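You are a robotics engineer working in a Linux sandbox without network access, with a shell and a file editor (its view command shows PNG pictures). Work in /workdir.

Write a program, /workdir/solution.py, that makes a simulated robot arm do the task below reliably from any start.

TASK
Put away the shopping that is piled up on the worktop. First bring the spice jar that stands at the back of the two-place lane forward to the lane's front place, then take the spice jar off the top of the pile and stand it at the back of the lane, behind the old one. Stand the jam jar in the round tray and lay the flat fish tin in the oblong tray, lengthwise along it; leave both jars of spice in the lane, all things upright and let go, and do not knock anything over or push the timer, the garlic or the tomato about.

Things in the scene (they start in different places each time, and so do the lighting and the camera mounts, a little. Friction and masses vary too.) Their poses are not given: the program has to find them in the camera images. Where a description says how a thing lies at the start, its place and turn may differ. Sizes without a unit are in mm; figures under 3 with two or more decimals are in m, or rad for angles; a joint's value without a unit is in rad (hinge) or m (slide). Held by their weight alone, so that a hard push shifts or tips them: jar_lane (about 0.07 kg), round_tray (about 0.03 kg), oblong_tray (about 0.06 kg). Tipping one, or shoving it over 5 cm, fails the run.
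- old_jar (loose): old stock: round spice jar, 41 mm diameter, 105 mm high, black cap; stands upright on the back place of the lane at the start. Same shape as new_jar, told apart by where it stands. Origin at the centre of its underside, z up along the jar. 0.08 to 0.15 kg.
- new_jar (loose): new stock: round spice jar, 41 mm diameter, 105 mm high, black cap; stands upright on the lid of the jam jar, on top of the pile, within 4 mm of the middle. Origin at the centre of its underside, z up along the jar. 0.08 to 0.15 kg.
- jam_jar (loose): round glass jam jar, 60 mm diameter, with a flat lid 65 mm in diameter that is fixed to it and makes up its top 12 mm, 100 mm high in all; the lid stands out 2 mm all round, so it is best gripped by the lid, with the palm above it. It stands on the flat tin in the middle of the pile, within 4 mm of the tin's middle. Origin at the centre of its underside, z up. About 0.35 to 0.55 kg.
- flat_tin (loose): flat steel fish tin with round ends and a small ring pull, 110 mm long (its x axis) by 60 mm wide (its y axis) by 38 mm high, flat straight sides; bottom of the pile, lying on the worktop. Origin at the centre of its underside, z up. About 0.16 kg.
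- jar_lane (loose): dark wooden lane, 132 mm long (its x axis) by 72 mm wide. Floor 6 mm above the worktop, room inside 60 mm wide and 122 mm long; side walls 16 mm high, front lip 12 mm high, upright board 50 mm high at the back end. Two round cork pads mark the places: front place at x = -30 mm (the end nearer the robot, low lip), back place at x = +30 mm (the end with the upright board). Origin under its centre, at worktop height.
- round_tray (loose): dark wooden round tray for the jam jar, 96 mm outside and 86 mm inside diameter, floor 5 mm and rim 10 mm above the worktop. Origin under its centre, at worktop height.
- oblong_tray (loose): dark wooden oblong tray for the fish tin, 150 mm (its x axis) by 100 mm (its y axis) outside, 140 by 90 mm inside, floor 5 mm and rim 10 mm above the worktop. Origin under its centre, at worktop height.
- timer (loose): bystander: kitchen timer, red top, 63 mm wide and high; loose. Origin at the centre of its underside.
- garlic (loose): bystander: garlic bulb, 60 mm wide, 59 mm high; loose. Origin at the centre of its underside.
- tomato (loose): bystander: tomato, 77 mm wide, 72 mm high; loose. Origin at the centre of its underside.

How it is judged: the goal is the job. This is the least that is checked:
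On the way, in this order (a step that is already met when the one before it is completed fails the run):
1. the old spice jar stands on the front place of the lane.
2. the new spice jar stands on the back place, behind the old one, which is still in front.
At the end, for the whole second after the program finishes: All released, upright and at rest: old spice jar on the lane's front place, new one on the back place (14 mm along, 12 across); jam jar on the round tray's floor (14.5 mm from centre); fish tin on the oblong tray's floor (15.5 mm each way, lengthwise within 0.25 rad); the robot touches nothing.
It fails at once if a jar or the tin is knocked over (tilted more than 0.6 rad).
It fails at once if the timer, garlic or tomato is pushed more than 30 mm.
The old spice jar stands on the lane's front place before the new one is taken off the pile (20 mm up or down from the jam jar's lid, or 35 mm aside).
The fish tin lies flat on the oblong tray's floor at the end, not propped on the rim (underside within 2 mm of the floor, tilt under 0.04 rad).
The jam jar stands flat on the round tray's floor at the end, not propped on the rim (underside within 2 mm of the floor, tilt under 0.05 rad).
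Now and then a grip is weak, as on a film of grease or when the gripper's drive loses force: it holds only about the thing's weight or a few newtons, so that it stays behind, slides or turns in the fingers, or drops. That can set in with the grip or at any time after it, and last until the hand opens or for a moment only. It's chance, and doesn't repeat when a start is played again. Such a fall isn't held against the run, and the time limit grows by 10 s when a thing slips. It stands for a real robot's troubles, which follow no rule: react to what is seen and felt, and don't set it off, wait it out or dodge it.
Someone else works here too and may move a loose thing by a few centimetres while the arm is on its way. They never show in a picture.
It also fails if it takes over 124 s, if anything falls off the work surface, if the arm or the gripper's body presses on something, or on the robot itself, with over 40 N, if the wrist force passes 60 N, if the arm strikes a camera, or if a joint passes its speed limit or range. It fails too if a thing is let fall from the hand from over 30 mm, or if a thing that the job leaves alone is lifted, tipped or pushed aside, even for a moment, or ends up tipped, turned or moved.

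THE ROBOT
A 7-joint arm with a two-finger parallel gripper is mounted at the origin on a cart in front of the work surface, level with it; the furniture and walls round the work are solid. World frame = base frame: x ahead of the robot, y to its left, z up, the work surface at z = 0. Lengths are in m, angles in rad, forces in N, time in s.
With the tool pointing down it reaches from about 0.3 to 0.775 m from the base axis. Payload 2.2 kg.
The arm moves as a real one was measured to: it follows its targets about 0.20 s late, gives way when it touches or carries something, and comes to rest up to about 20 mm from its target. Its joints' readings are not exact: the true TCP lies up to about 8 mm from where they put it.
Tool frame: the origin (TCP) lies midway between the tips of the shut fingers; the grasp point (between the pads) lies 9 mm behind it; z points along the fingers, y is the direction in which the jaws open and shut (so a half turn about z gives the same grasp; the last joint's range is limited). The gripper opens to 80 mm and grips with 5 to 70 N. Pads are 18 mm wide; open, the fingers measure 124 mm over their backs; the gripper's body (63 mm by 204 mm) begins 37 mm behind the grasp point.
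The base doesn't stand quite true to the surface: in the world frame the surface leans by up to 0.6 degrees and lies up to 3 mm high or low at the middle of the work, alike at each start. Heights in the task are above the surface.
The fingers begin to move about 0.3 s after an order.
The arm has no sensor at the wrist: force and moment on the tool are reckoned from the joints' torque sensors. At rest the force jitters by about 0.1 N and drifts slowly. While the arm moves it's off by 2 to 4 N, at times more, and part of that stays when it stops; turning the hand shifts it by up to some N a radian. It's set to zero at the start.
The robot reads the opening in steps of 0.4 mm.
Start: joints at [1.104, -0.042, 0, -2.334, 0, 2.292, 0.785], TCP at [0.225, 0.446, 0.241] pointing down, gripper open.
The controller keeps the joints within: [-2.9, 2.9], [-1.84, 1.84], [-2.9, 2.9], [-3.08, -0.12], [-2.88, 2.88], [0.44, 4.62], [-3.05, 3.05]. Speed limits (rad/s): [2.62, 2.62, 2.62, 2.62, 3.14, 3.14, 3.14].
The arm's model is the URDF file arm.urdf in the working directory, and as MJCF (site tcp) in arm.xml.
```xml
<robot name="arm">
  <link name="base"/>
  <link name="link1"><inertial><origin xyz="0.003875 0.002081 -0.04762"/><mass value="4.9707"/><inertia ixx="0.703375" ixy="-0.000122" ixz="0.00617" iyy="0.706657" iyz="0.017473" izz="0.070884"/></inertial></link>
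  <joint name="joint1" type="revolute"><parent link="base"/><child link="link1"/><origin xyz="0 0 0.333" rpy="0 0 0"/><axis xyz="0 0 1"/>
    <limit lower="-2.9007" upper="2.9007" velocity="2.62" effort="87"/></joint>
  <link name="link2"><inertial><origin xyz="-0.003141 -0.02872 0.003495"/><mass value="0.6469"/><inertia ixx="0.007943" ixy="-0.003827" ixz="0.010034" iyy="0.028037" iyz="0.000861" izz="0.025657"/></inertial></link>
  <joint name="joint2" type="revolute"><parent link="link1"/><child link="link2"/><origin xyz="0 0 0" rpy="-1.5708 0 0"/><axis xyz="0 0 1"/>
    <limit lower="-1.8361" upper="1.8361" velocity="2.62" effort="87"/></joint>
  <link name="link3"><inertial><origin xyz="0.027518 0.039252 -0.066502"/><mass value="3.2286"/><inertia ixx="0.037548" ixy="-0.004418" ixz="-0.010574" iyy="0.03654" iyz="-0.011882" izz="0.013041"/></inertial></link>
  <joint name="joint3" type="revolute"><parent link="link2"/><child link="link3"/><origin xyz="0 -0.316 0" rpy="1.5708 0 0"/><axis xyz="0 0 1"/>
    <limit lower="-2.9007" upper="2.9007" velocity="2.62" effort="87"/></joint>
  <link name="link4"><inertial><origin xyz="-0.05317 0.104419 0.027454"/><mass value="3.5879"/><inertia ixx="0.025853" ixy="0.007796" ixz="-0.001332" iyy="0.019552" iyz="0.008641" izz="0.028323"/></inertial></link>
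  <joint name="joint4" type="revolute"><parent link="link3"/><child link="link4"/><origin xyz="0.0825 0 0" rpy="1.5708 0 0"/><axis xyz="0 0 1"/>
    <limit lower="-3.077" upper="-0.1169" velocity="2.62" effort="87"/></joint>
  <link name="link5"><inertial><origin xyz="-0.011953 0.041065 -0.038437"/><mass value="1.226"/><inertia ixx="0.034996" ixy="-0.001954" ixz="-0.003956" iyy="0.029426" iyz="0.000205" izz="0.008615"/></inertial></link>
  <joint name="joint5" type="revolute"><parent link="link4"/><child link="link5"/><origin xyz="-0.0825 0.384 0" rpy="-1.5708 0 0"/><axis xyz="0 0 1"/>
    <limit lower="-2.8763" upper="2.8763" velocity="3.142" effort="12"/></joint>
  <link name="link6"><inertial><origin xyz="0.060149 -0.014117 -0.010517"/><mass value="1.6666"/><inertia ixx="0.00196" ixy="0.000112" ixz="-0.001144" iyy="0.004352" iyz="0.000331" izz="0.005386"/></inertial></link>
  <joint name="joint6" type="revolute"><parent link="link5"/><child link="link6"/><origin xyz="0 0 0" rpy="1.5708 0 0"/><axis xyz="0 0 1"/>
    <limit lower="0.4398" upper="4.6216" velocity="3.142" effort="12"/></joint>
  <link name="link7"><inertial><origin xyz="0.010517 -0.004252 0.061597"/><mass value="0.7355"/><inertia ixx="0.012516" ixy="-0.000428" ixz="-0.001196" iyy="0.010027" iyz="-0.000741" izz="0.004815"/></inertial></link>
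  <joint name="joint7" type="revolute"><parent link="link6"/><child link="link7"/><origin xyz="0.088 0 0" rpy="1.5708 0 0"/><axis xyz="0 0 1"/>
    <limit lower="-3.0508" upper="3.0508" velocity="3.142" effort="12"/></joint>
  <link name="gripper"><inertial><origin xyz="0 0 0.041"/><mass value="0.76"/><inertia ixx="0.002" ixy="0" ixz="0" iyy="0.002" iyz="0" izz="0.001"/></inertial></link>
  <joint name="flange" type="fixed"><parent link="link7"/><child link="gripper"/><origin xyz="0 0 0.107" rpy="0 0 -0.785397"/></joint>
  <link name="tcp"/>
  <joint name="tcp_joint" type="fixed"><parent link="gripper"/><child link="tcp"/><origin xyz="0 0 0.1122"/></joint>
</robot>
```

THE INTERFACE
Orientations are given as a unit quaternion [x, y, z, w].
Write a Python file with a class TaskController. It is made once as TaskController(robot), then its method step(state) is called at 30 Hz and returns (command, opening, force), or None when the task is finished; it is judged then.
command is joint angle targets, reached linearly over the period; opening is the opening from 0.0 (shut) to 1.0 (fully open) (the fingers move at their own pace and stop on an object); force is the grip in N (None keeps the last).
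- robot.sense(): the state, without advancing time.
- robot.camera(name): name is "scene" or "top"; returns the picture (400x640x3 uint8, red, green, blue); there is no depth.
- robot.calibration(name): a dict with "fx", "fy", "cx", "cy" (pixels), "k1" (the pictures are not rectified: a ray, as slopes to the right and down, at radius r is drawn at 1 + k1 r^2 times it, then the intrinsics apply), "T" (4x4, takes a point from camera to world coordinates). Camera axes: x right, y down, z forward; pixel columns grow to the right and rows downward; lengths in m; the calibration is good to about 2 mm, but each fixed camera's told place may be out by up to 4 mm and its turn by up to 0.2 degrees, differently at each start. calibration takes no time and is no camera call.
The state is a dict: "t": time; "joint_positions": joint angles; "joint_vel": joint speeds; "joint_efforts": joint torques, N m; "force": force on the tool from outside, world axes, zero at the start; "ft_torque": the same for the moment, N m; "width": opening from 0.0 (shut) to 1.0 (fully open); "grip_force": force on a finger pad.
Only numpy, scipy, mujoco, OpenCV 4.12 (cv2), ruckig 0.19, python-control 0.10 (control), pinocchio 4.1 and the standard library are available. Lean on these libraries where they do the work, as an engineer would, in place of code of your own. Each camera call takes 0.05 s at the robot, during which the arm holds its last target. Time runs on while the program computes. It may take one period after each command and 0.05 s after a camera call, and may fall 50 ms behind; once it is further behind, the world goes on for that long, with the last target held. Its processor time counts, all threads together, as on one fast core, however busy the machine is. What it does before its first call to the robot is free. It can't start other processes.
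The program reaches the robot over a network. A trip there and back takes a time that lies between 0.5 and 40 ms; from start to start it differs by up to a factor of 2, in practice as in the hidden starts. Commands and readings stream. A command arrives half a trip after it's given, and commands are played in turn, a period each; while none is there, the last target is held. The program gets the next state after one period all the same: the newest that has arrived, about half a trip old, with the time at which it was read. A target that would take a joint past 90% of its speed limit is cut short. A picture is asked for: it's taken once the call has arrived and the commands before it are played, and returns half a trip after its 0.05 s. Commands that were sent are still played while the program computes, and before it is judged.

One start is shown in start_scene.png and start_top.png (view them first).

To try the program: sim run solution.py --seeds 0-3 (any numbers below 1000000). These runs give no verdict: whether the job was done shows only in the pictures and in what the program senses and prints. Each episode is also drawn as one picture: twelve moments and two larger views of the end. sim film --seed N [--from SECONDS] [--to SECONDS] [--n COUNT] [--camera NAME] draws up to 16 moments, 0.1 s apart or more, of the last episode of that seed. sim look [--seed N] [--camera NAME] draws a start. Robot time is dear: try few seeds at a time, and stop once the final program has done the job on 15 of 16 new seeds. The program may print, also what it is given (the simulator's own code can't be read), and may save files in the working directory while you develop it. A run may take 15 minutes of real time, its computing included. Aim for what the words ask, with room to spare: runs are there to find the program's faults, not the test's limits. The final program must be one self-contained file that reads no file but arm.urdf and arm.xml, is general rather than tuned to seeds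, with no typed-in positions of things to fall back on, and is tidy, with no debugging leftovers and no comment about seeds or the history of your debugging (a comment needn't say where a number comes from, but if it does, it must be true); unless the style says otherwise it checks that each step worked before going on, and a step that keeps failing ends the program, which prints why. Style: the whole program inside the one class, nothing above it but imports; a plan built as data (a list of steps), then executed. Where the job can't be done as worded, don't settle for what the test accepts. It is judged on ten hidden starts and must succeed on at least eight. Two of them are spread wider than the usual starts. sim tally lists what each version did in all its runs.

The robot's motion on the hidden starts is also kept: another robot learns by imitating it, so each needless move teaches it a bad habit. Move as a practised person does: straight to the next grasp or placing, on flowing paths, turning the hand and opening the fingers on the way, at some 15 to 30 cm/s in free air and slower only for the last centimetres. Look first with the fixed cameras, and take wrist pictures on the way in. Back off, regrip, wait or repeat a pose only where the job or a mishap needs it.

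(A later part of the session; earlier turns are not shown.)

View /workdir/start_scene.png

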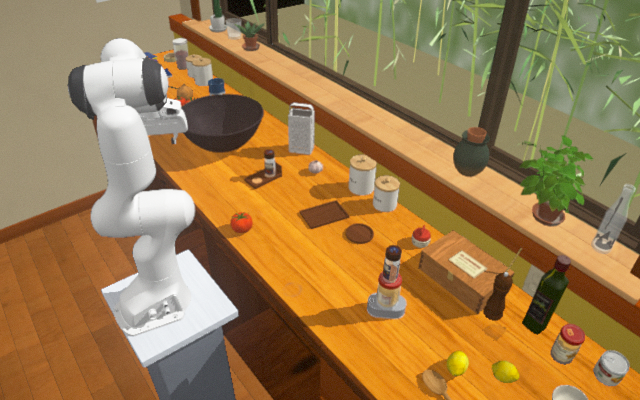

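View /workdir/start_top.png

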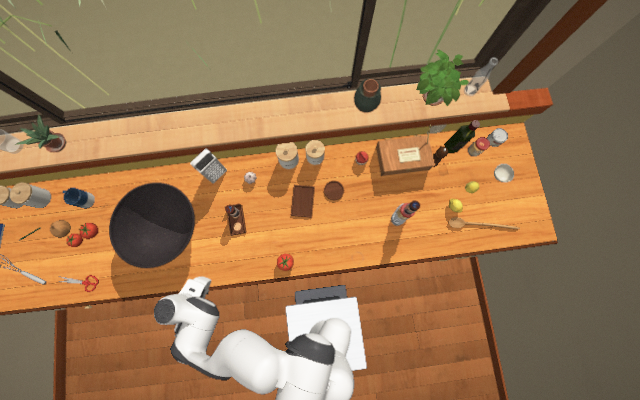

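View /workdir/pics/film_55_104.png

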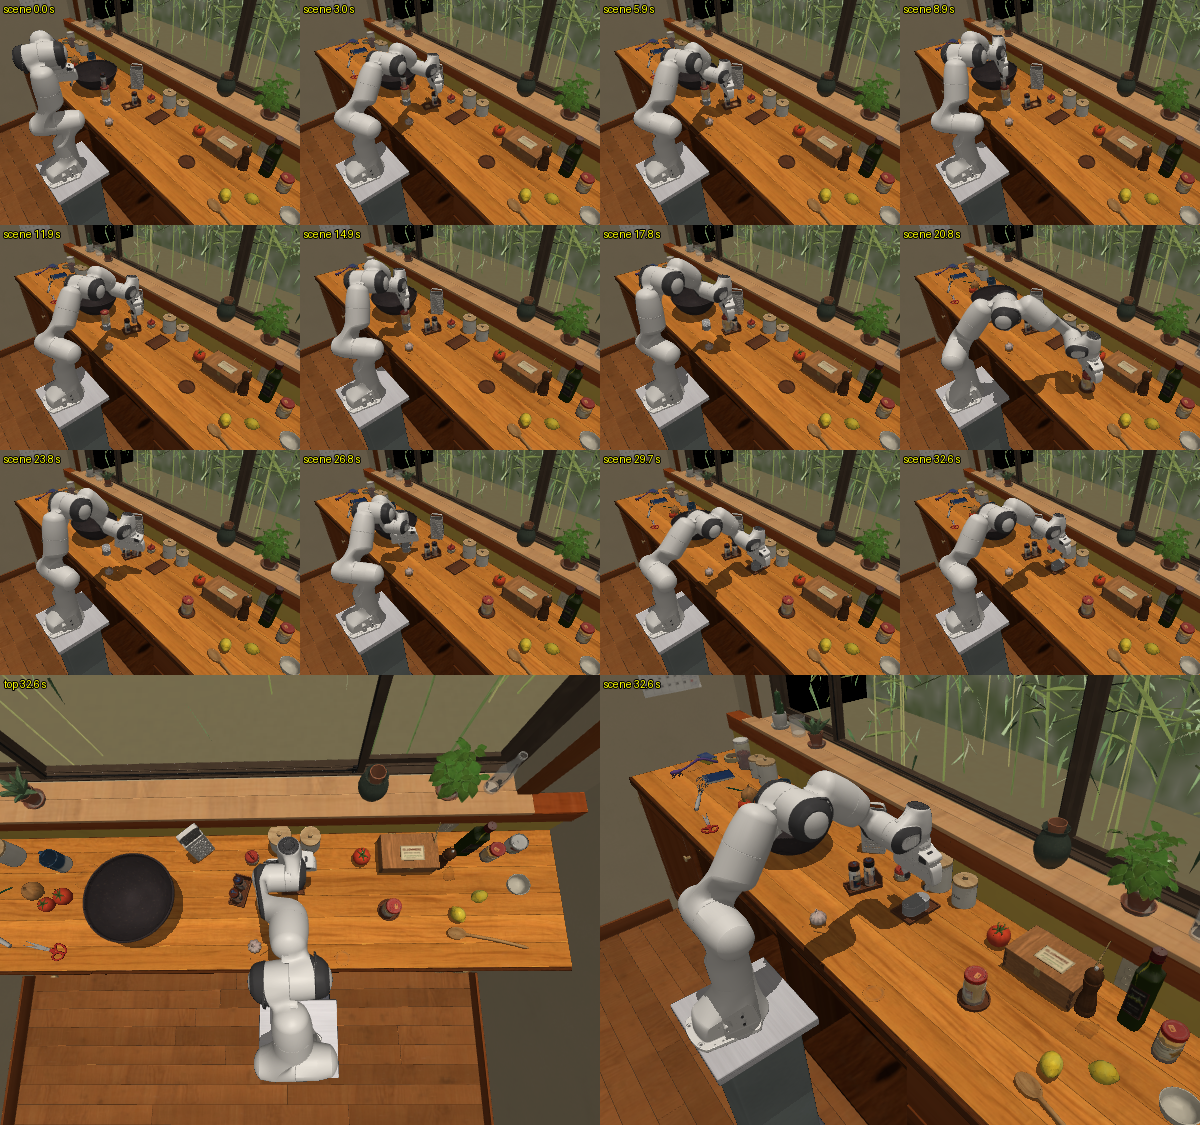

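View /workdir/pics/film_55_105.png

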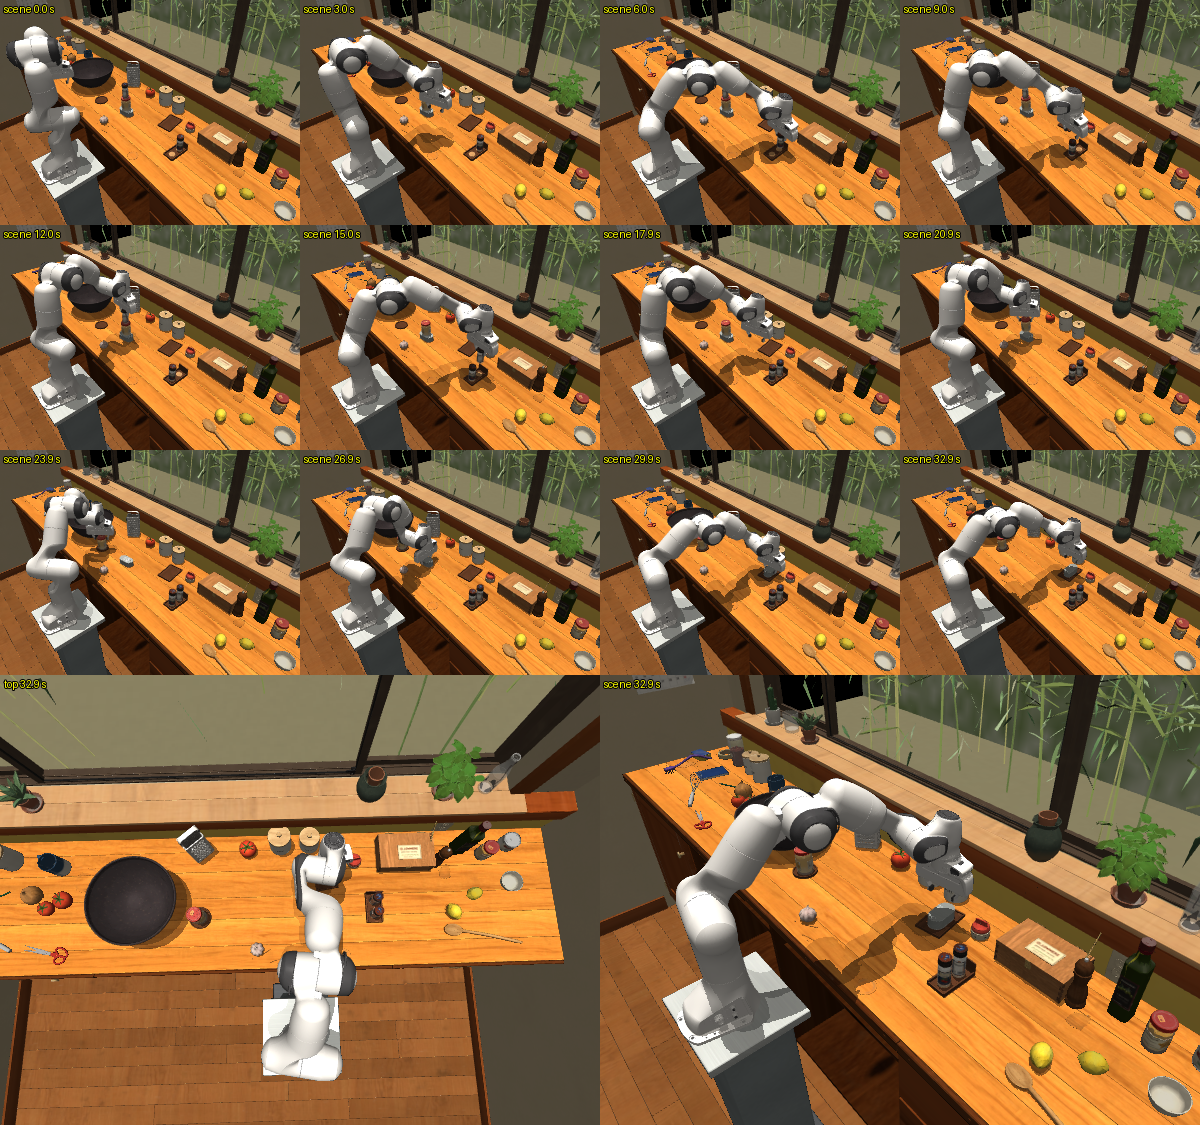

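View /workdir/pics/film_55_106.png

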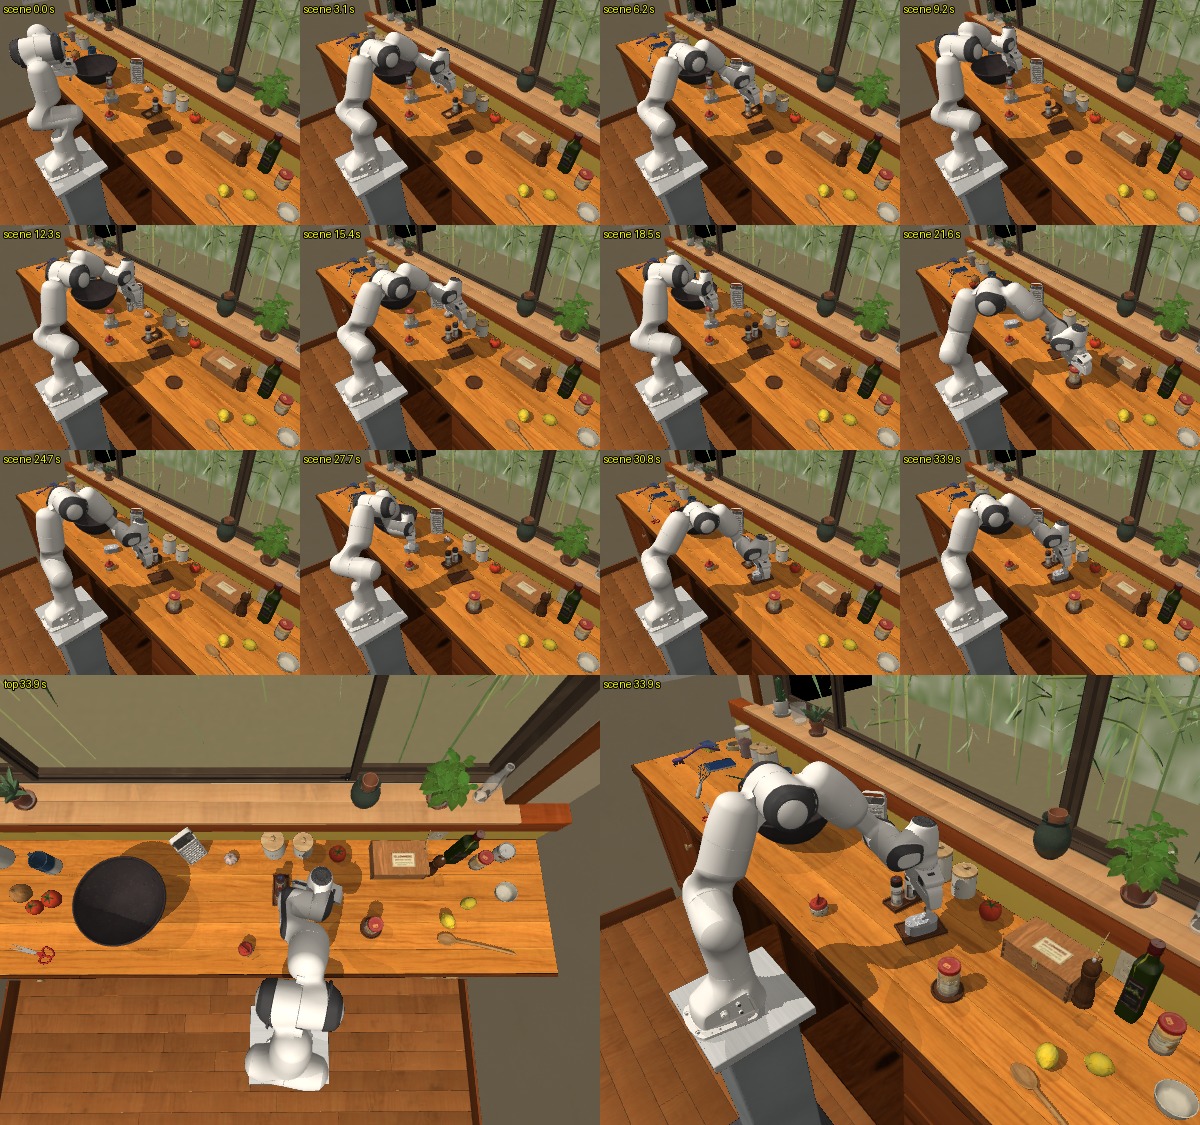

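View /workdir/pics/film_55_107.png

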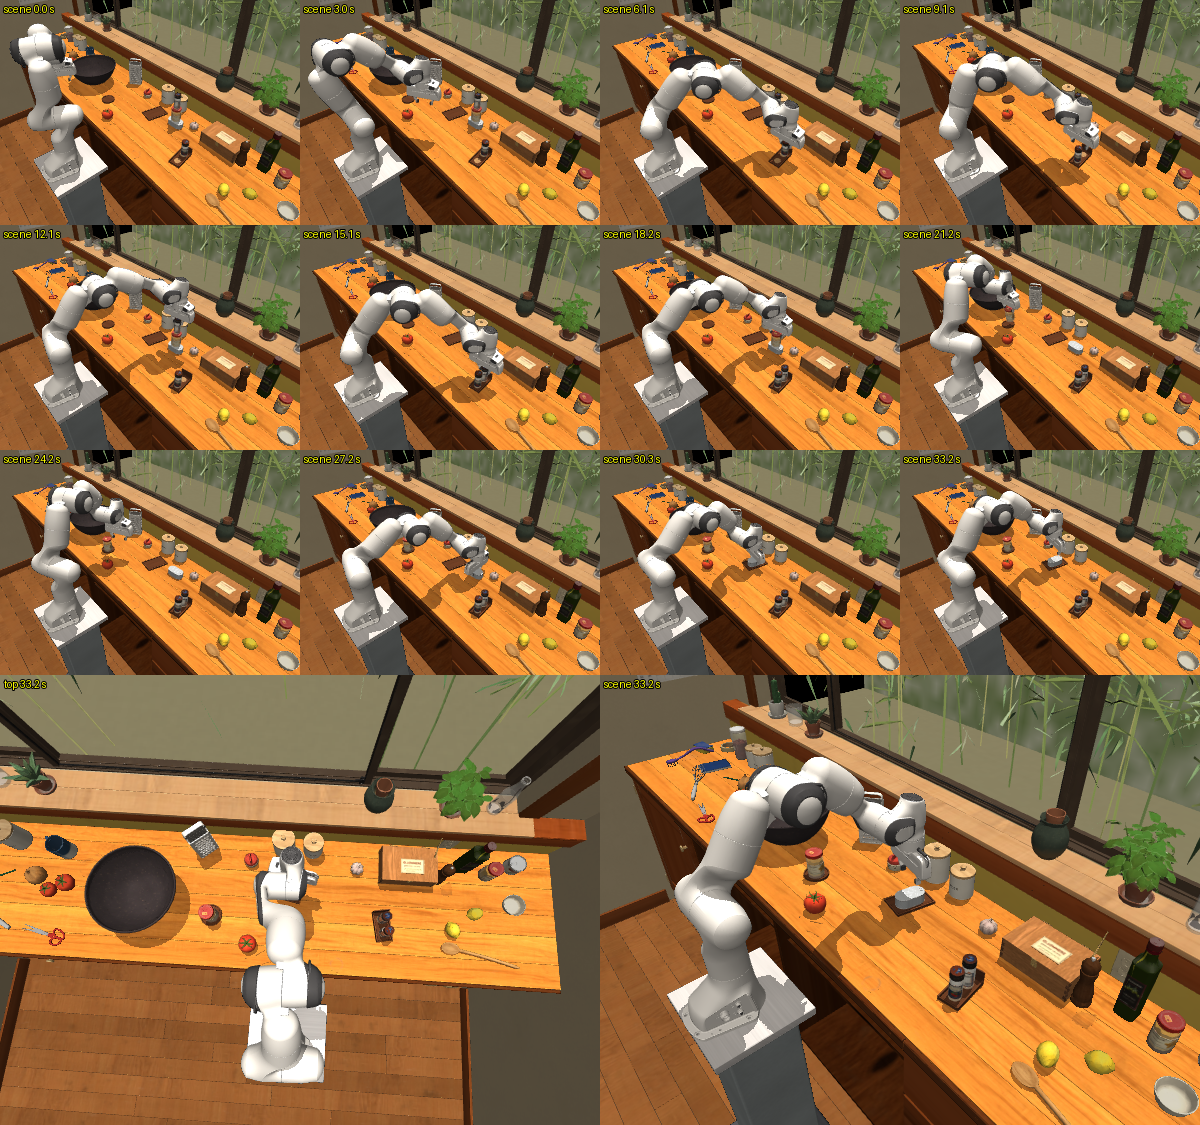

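```bash
cd /workdir && sim film --seed 107 --from 19.6 --to 23.4 --n 12 --camera scene; OMP_NUM_THREADS=1 sim run solution.py --seeds 108-111
```

```text
picture: /workdir/pics/part_0_107.png
seed 108: ran (43.68 s, 0.64 s of it while the program computed)
  peaks (forces smoothed over 0.04 s; joint_speed as a share of its limit): {'wrist_N': 8.63, 'joint_speed': 0.33}; upsets: ['round_tray was moved 27 mm at 7.4 s']
  printed:
     12.2 s: new_jar: slipping in the fingers, putting it down
     16.2 s: new_jar: slipping in the fingers, putting it down
     42.4 s: all put away; off their places by (along, across, mm): old_jar [ 0.7 -0. ], new_jar [ 2.3 -0.9], jam_jar [ 2. -3.], flat_tin [ 1.3 -0. ]
seed 109: ran (30.52 s, 0.75 s of it while the program computed)
  peaks (forces smoothed over 0.04 s; joint_speed as a share of its limit): {'wrist_N': 9.75, 'joint_speed': 0.43}
  printed:
     29.2 s: all put away; off their places by (along, across, mm): old_jar [1.4 1. ], new_jar [2.7 0.1], jam_jar [ 2.4 -6. ], flat_tin [ 0.9 -0.5]
seed 110: ran (32.92 s, 0.59 s of it while the program computed)
  peaks (forces smoothed over 0.04 s; joint_speed as a share of its limit): {'wrist_N': 11.25, 'joint_speed': 0.36}
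  printed:
     31.6 s: all put away; off their places by (along, across, mm): old_jar [1.7 0.5], new_jar [0.8 0.3], jam_jar [-0.7 -5. ], flat_tin [ 1.3 -1.4]
seed 111: ran (37.17 s, 0.69 s of it while the program computed)
  peaks (forces smoothed over 0.04 s; joint_speed as a share of its limit): {'wrist_N': 8.35, 'joint_speed': 0.3}
  printed:
     35.8 s: all put away; off their places by (along, across, mm): old_jar [ 1.7 -1. ], new_jar [-0.5  0.1], jam_jar [ 3.1 -1.9], flat_tin [ 3.6 -1.5]
seed 108 drawn, picture: /workdir/pics/film_59_108.png
seed 109 drawn, picture: /workdir/pics/film_59_109.png
seed 110 drawn, picture: /workdir/pics/film_59_110.png
seed 111 drawn, picture: /workdir/pics/film_59_111.png
4 run
```

View /workdir/pics/part_0_107.png

View /workdir/pics/film_59_108.png

View /workdir/pics/film_59_109.png

View /workdir/pics/film_59_110.png

View /workdir/pics/film_59_111.png

```bash
cd /workdir && sim film --seed 108 --from 10.5 --to 21 --n 16 --camera scene; sim tally | tail -3
```

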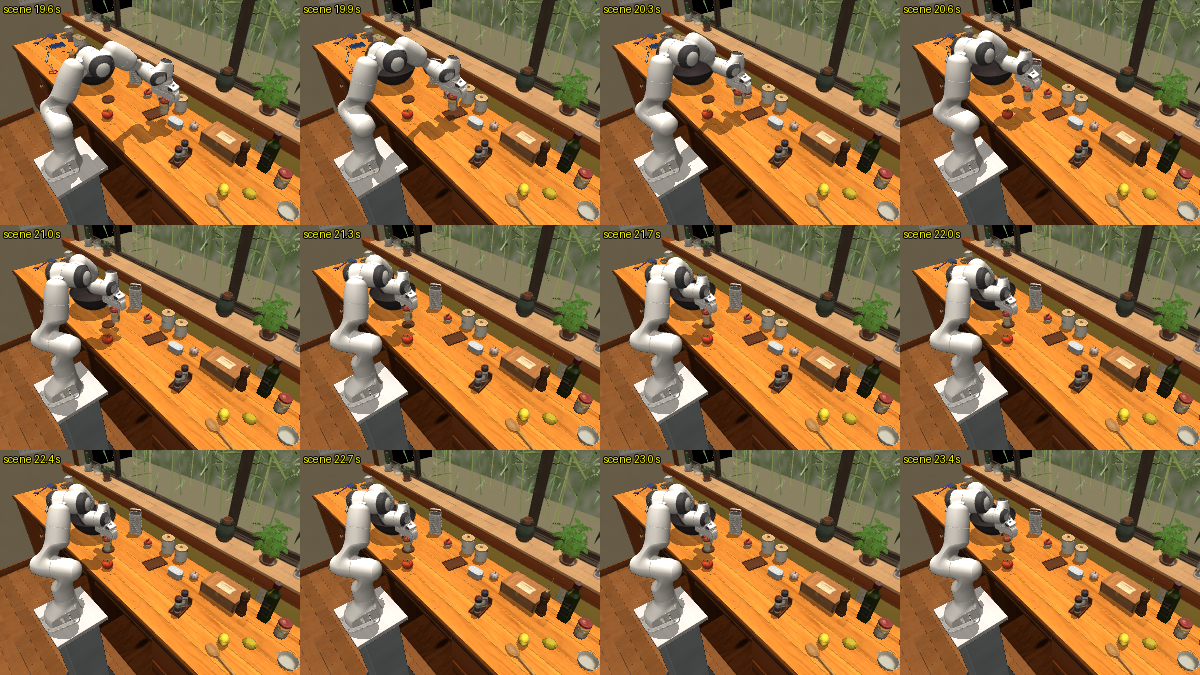

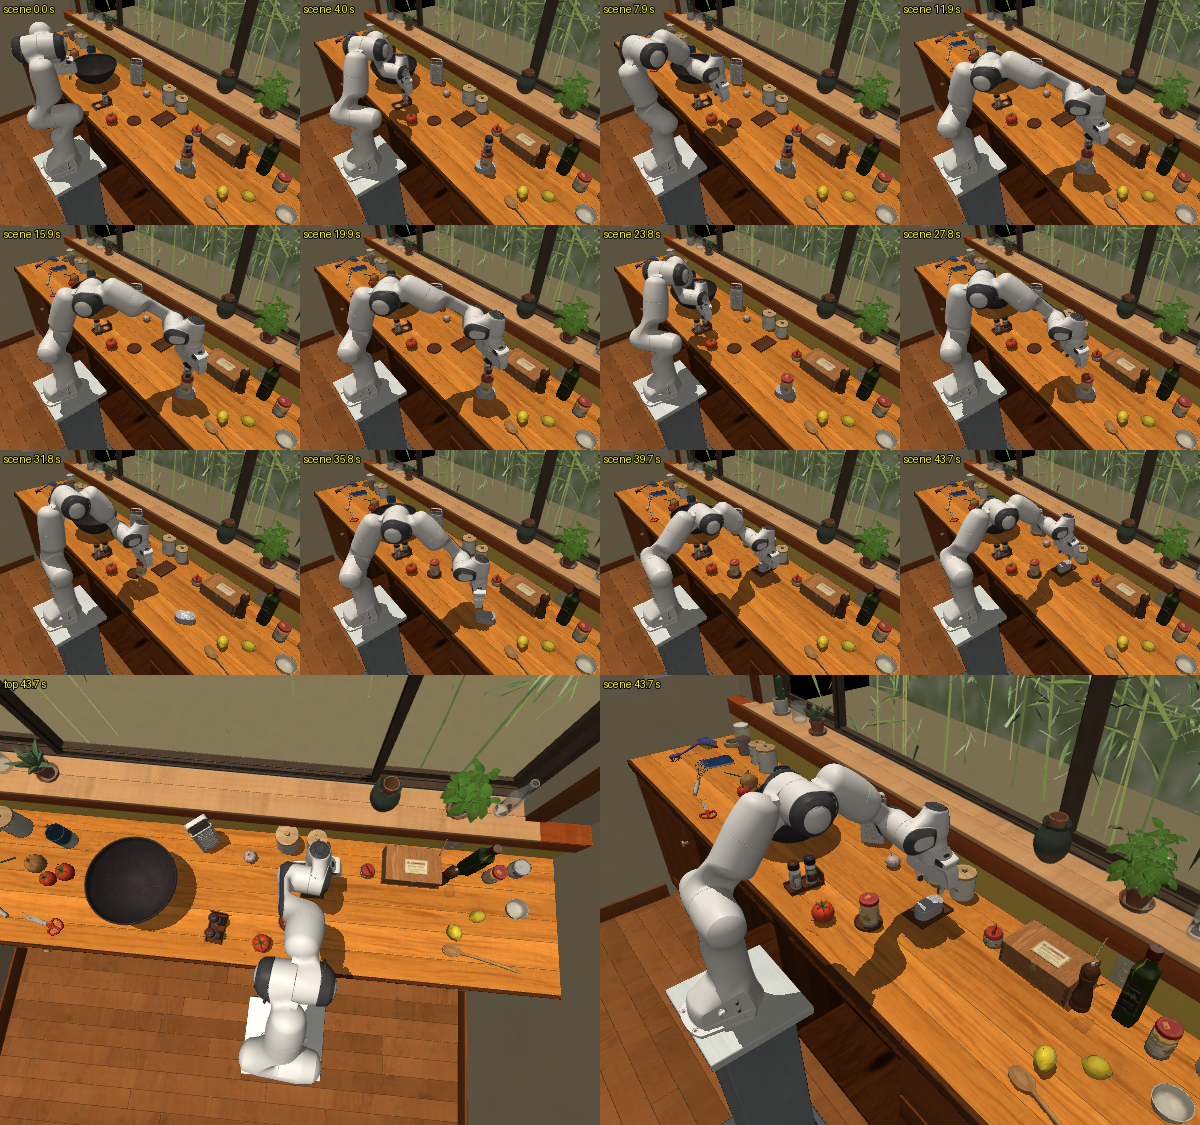

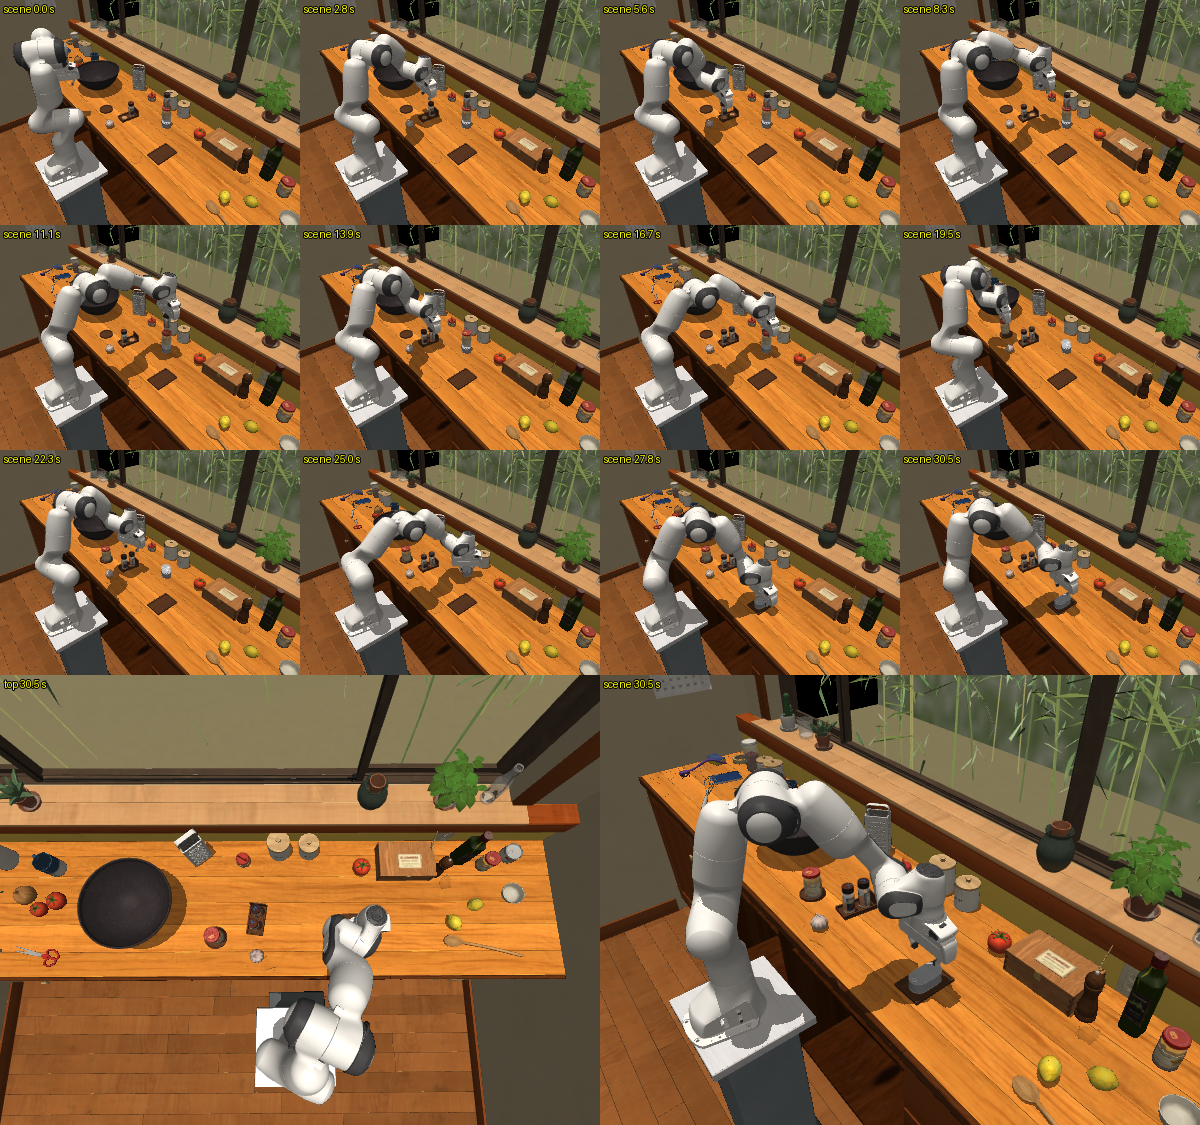

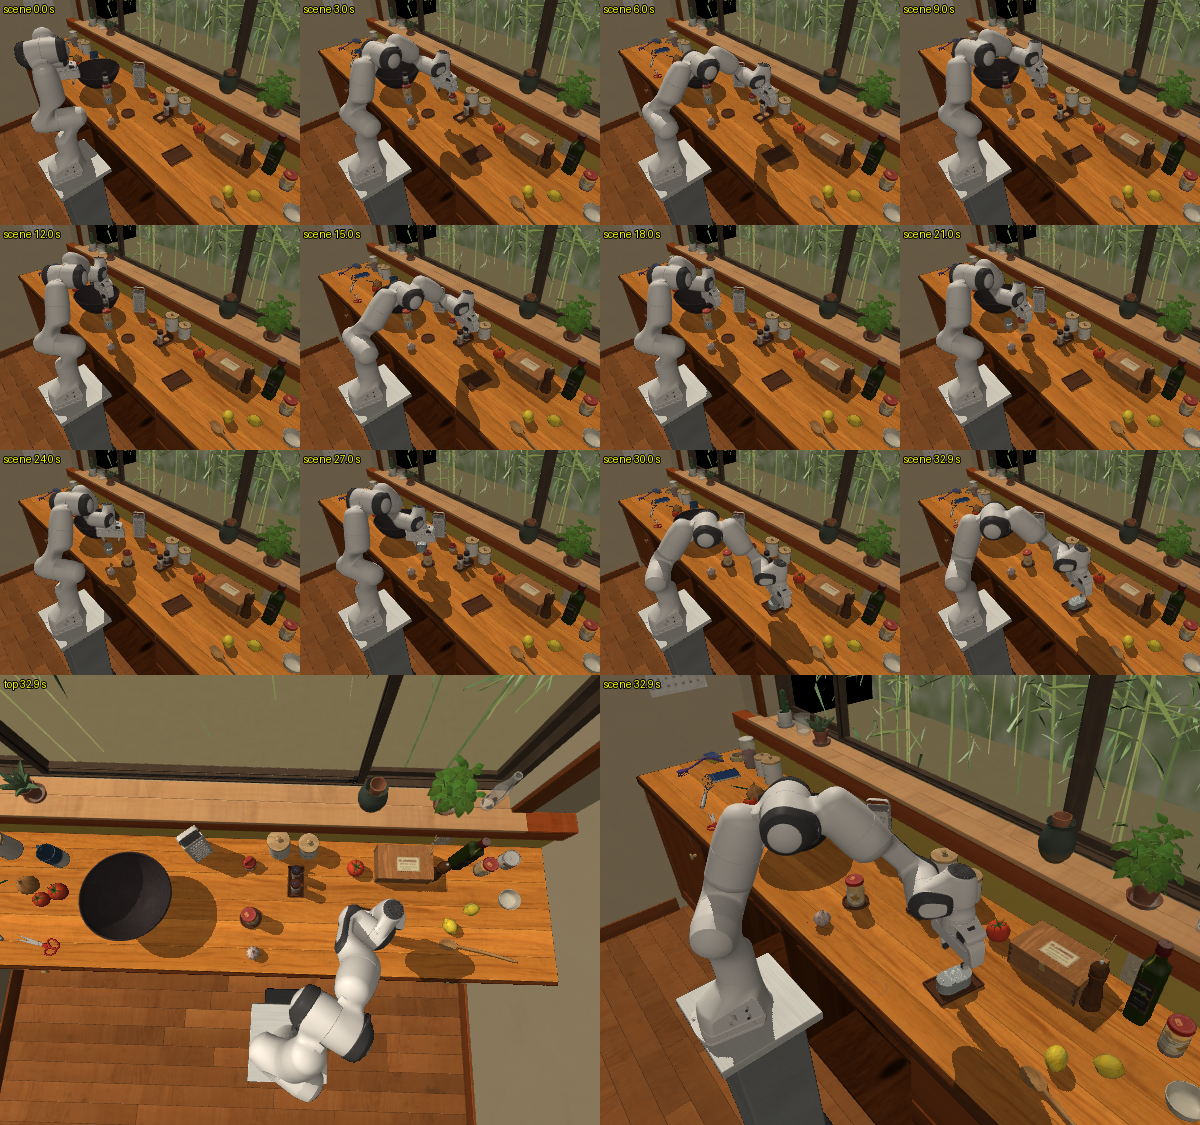

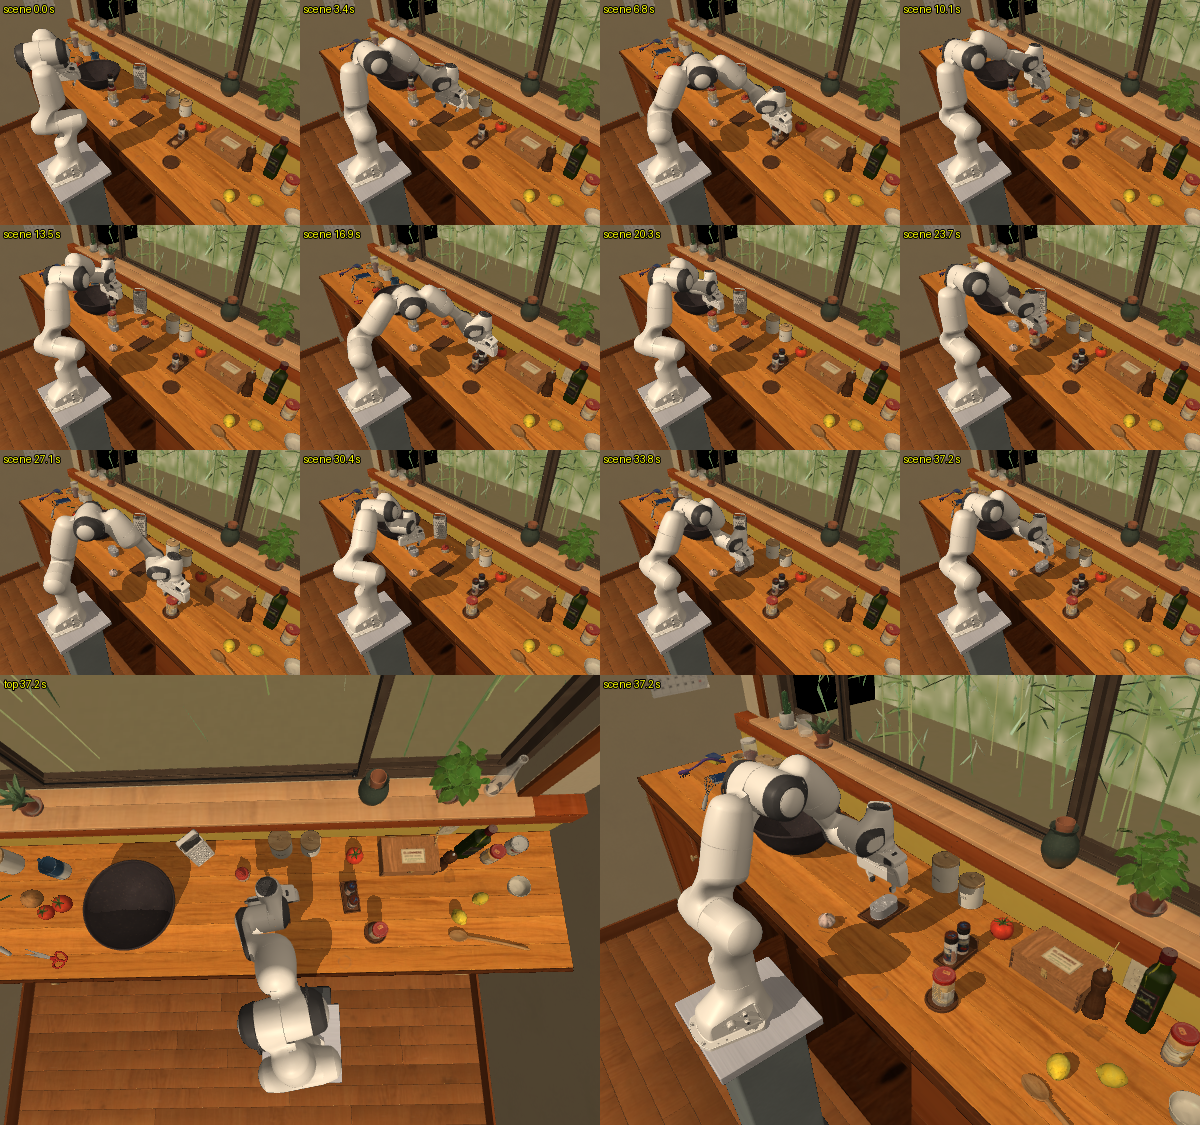

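```text
picture: /workdir/pics/part_1_108.png
version 10, dev/logged.py: 1 runs, on seeds 23; peak wrist force 8 N, highest fall 0 mm, largest shift of a thing to be left alone 0 mm
version 11, dev/logged.py: 6 runs, on seeds 30-35; peak wrist force 10 N, highest fall 0 mm, largest shift of a thing to be left alone 0 mm
version 12, solution.py as it stands: 12 runs, on seeds 100-111; peak wrist force 11 N, highest fall 1 mm, largest shift of a thing to be left alone 0 mm
```

View /workdir/pics/part_1_108.png

```bash
cd /workdir && cat dev/wrap.txt; cat dev/an.py; ls runs | wc -l
```

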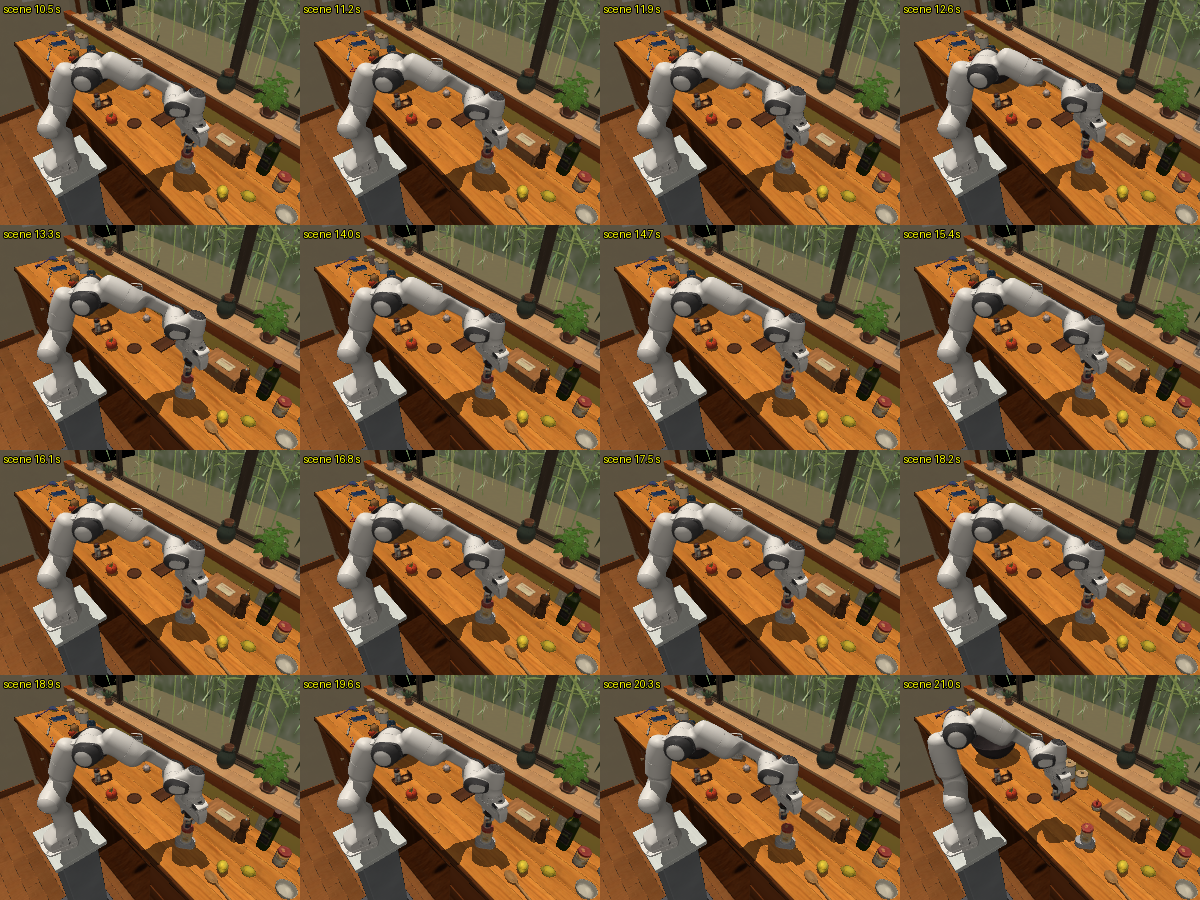

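```text


import pickle, os, time
_Base = TaskController
class TaskController(_Base):
    def __init__(self, robot):
        k = os.urandom(2).hex(); self.f = open(f'runs/r{k}.pkl', 'wb'); print('log', k)
        super().__init__(robot)
        self.put('cal', {c: robot.calibration(c) for c in self.CAMERAS})
    def put(self, *a):
        pickle.dump(a, self.f); self.f.flush()
    def _view(self, camera, picture, q, opening):
        self.put('pic', dict(camera=camera, picture=picture, q=q, opening=opening, state=self.state, poses=self.poses, held=self.held, in_hand=self.in_hand, arm_error=self.arm_error, lenses=self.lenses, swell=self.swell, clutter=self.clutter))
        return super()._view(camera, picture, q, opening)
    def _has_slid(self, view):
        r = super()._has_slid(view)
        self.put('note', self.state['t'], f'hold {self.held} {r} {np.round(self.in_hand[:3,3]*1e3,1)} {self.in_hand[0,2]:.3f}')
        return r
    def _fit(self, views, name, pose, freedom):
        r = super()._fit(views, name, pose, freedom)
        if name == self.held:
            h = np.linalg.solve(self._hand(views[0]['q']), r); self.put('note', self.state['t'], f'hangs {np.round((h-self.in_hand)[:3,3]*1e3,1)} {h[0,2]:.3f}')
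        return r
    def _choose_grasp(self, step):
        r = super()._choose_grasp(step); self.put('note', self.state['t'], f'grasp { {k: round(float(v),3) for k,v in r.items()} }'); return r
    def _choose_release(self, step):
        r = super()._choose_release(step); self.put('note', self.state['t'], f'release {r}'); return r
    def _score(self, views, name, pose):
        r = super()._score(views, name, pose)
        self.put('note', self.state['t'], f'score {name} {r[0]:.2f} {r[1]:.0f} {np.round(pose[:3,3]*1e3,1)} {self._yaw(pose):.2f}')
        return r
    def step(self, state):
        t = time.process_time()
        o = super().step(state)
        self.put('step', dict(state=self.state, here=self._here(), path=self._path(self._now()), cmd=o, cpu=time.process_time()-t, push=self.push, held=self.held))
        return o
import sys,pickle,numpy as np,cv2
sys.path[:0]=['.','dev']
from solution import TaskController as TC
from plot import plot
np.set_printoptions(precision=2,suppress=True,linewidth=190)
def load(k):
    R={'cal':[],'pic':[],'note':[],'step':[]};f=open(f'runs/r{k}.pkl','rb')
    try:
        while 1:a=pickle.load(f);R[a[0]].append(a[1] if len(a)==2 else a[1:])
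    except (EOFError,pickle.UnpicklingError):pass
    return R
class Fake:
    def __init__(s,R):s.R=R
    def calibration(s,n):return s.R['cal'][0][n]
    def sense(s):return s.R['step'][0]['state']
def restore(c,P):
    for k in('poses','held','in_hand','arm_error','lenses','swell','clutter','state'):setattr(c,k,P[k])
    return c._view(P['camera'],P['picture'],P['q'],P['opening'])
def draw(c,v,img,centre,outs,S=4,box=(40,40)):
    u=c._project(v['camera'],centre).round().astype(int);x0,y0=u[0]-box[1],u[1]-box[0]
    pad=cv2.copyMakeBorder(img,200,200,200,200,0)
    im=cv2.resize(pad[y0+200:y0+200+2*box[0],x0+200:x0+200+2*box[1]],None,fx=S,fy=S,interpolation=cv2.INTER_CUBIC)
    for o in outs:
        for p in o['pixels']:
            p=(np.array([p[0]-x0,p[1]%400-y0])+.5)*S-.5;cv2.circle(im,tuple(p.round().astype(int)),1,(0,255,0),-1)
    return im
if __name__=='__main__':
    R=load(sys.argv[1]);mode=sys.argv[2];t0,t1=map(float,sys.argv[3:5]) if len(sys.argv)>3 else (0,999)
    if 'n' in mode:
        for n in R['note']:
            if t0<=n[0]<=t1:print('%.2f'%n[0],n[1])
    if 'p' in mode:
        S=[s for s in R['step'] if t0<=s['state']['t']<=t1];t=np.array([s['state']['t'] for s in S]);H=np.array([s['here'] for s in S]);P=np.array([s['path'] for s in S])
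        plot([('z',t,np.c_[H[:,2],P[:,2]]),('v path',t,np.gradient(P[:,:3],t,axis=0)),('err',t,(H-P)*[1e3,1e3,1e3,100,100]),('push',t,[s['push'][:3]*1e3 for s in S]),('F',t,[s['state']['force'] for s in S]),('gap,grip',t,[[s['state']['width']*80,s['state']['grip_force']] for s in S]),('cpu',t,[min(s['cpu'],.15) for s in S])],'data/z.png',W=1900)
    if 'i' in mode:
        c=TC(Fake(R));ims=[]
        for P in R['pic']:
            if not t0<=P['state']['t']<=t1 or (P['camera']=='top' and 't' not in mode):continue
            v=restore(c,P);H=c._hand(v['q']);outs=c._marks(v)+[c._outline(v,c.SHAPES[n],p,c._others(v,[n])) for n,p in c.poses.items()]
            if c.held:outs.append(c._outline(v,c.SHAPES[c.held],H@c.in_hand,c._others(v,[])))
            im=draw(c,v,P['picture'],H[:3,3]-[0,0,.04],outs);cv2.putText(im,'%.1f'%P['state']['t'],(3,14),0,.5,(255,255,255),2);ims.append(im)
        while len(ims)%6:ims.append(ims[0]*0)
        cv2.imwrite('data/y.png',np.vstack([np.hstack(ims[i:i+6]) for i in range(0,len(ims),6)])[...,::-1])
26
```

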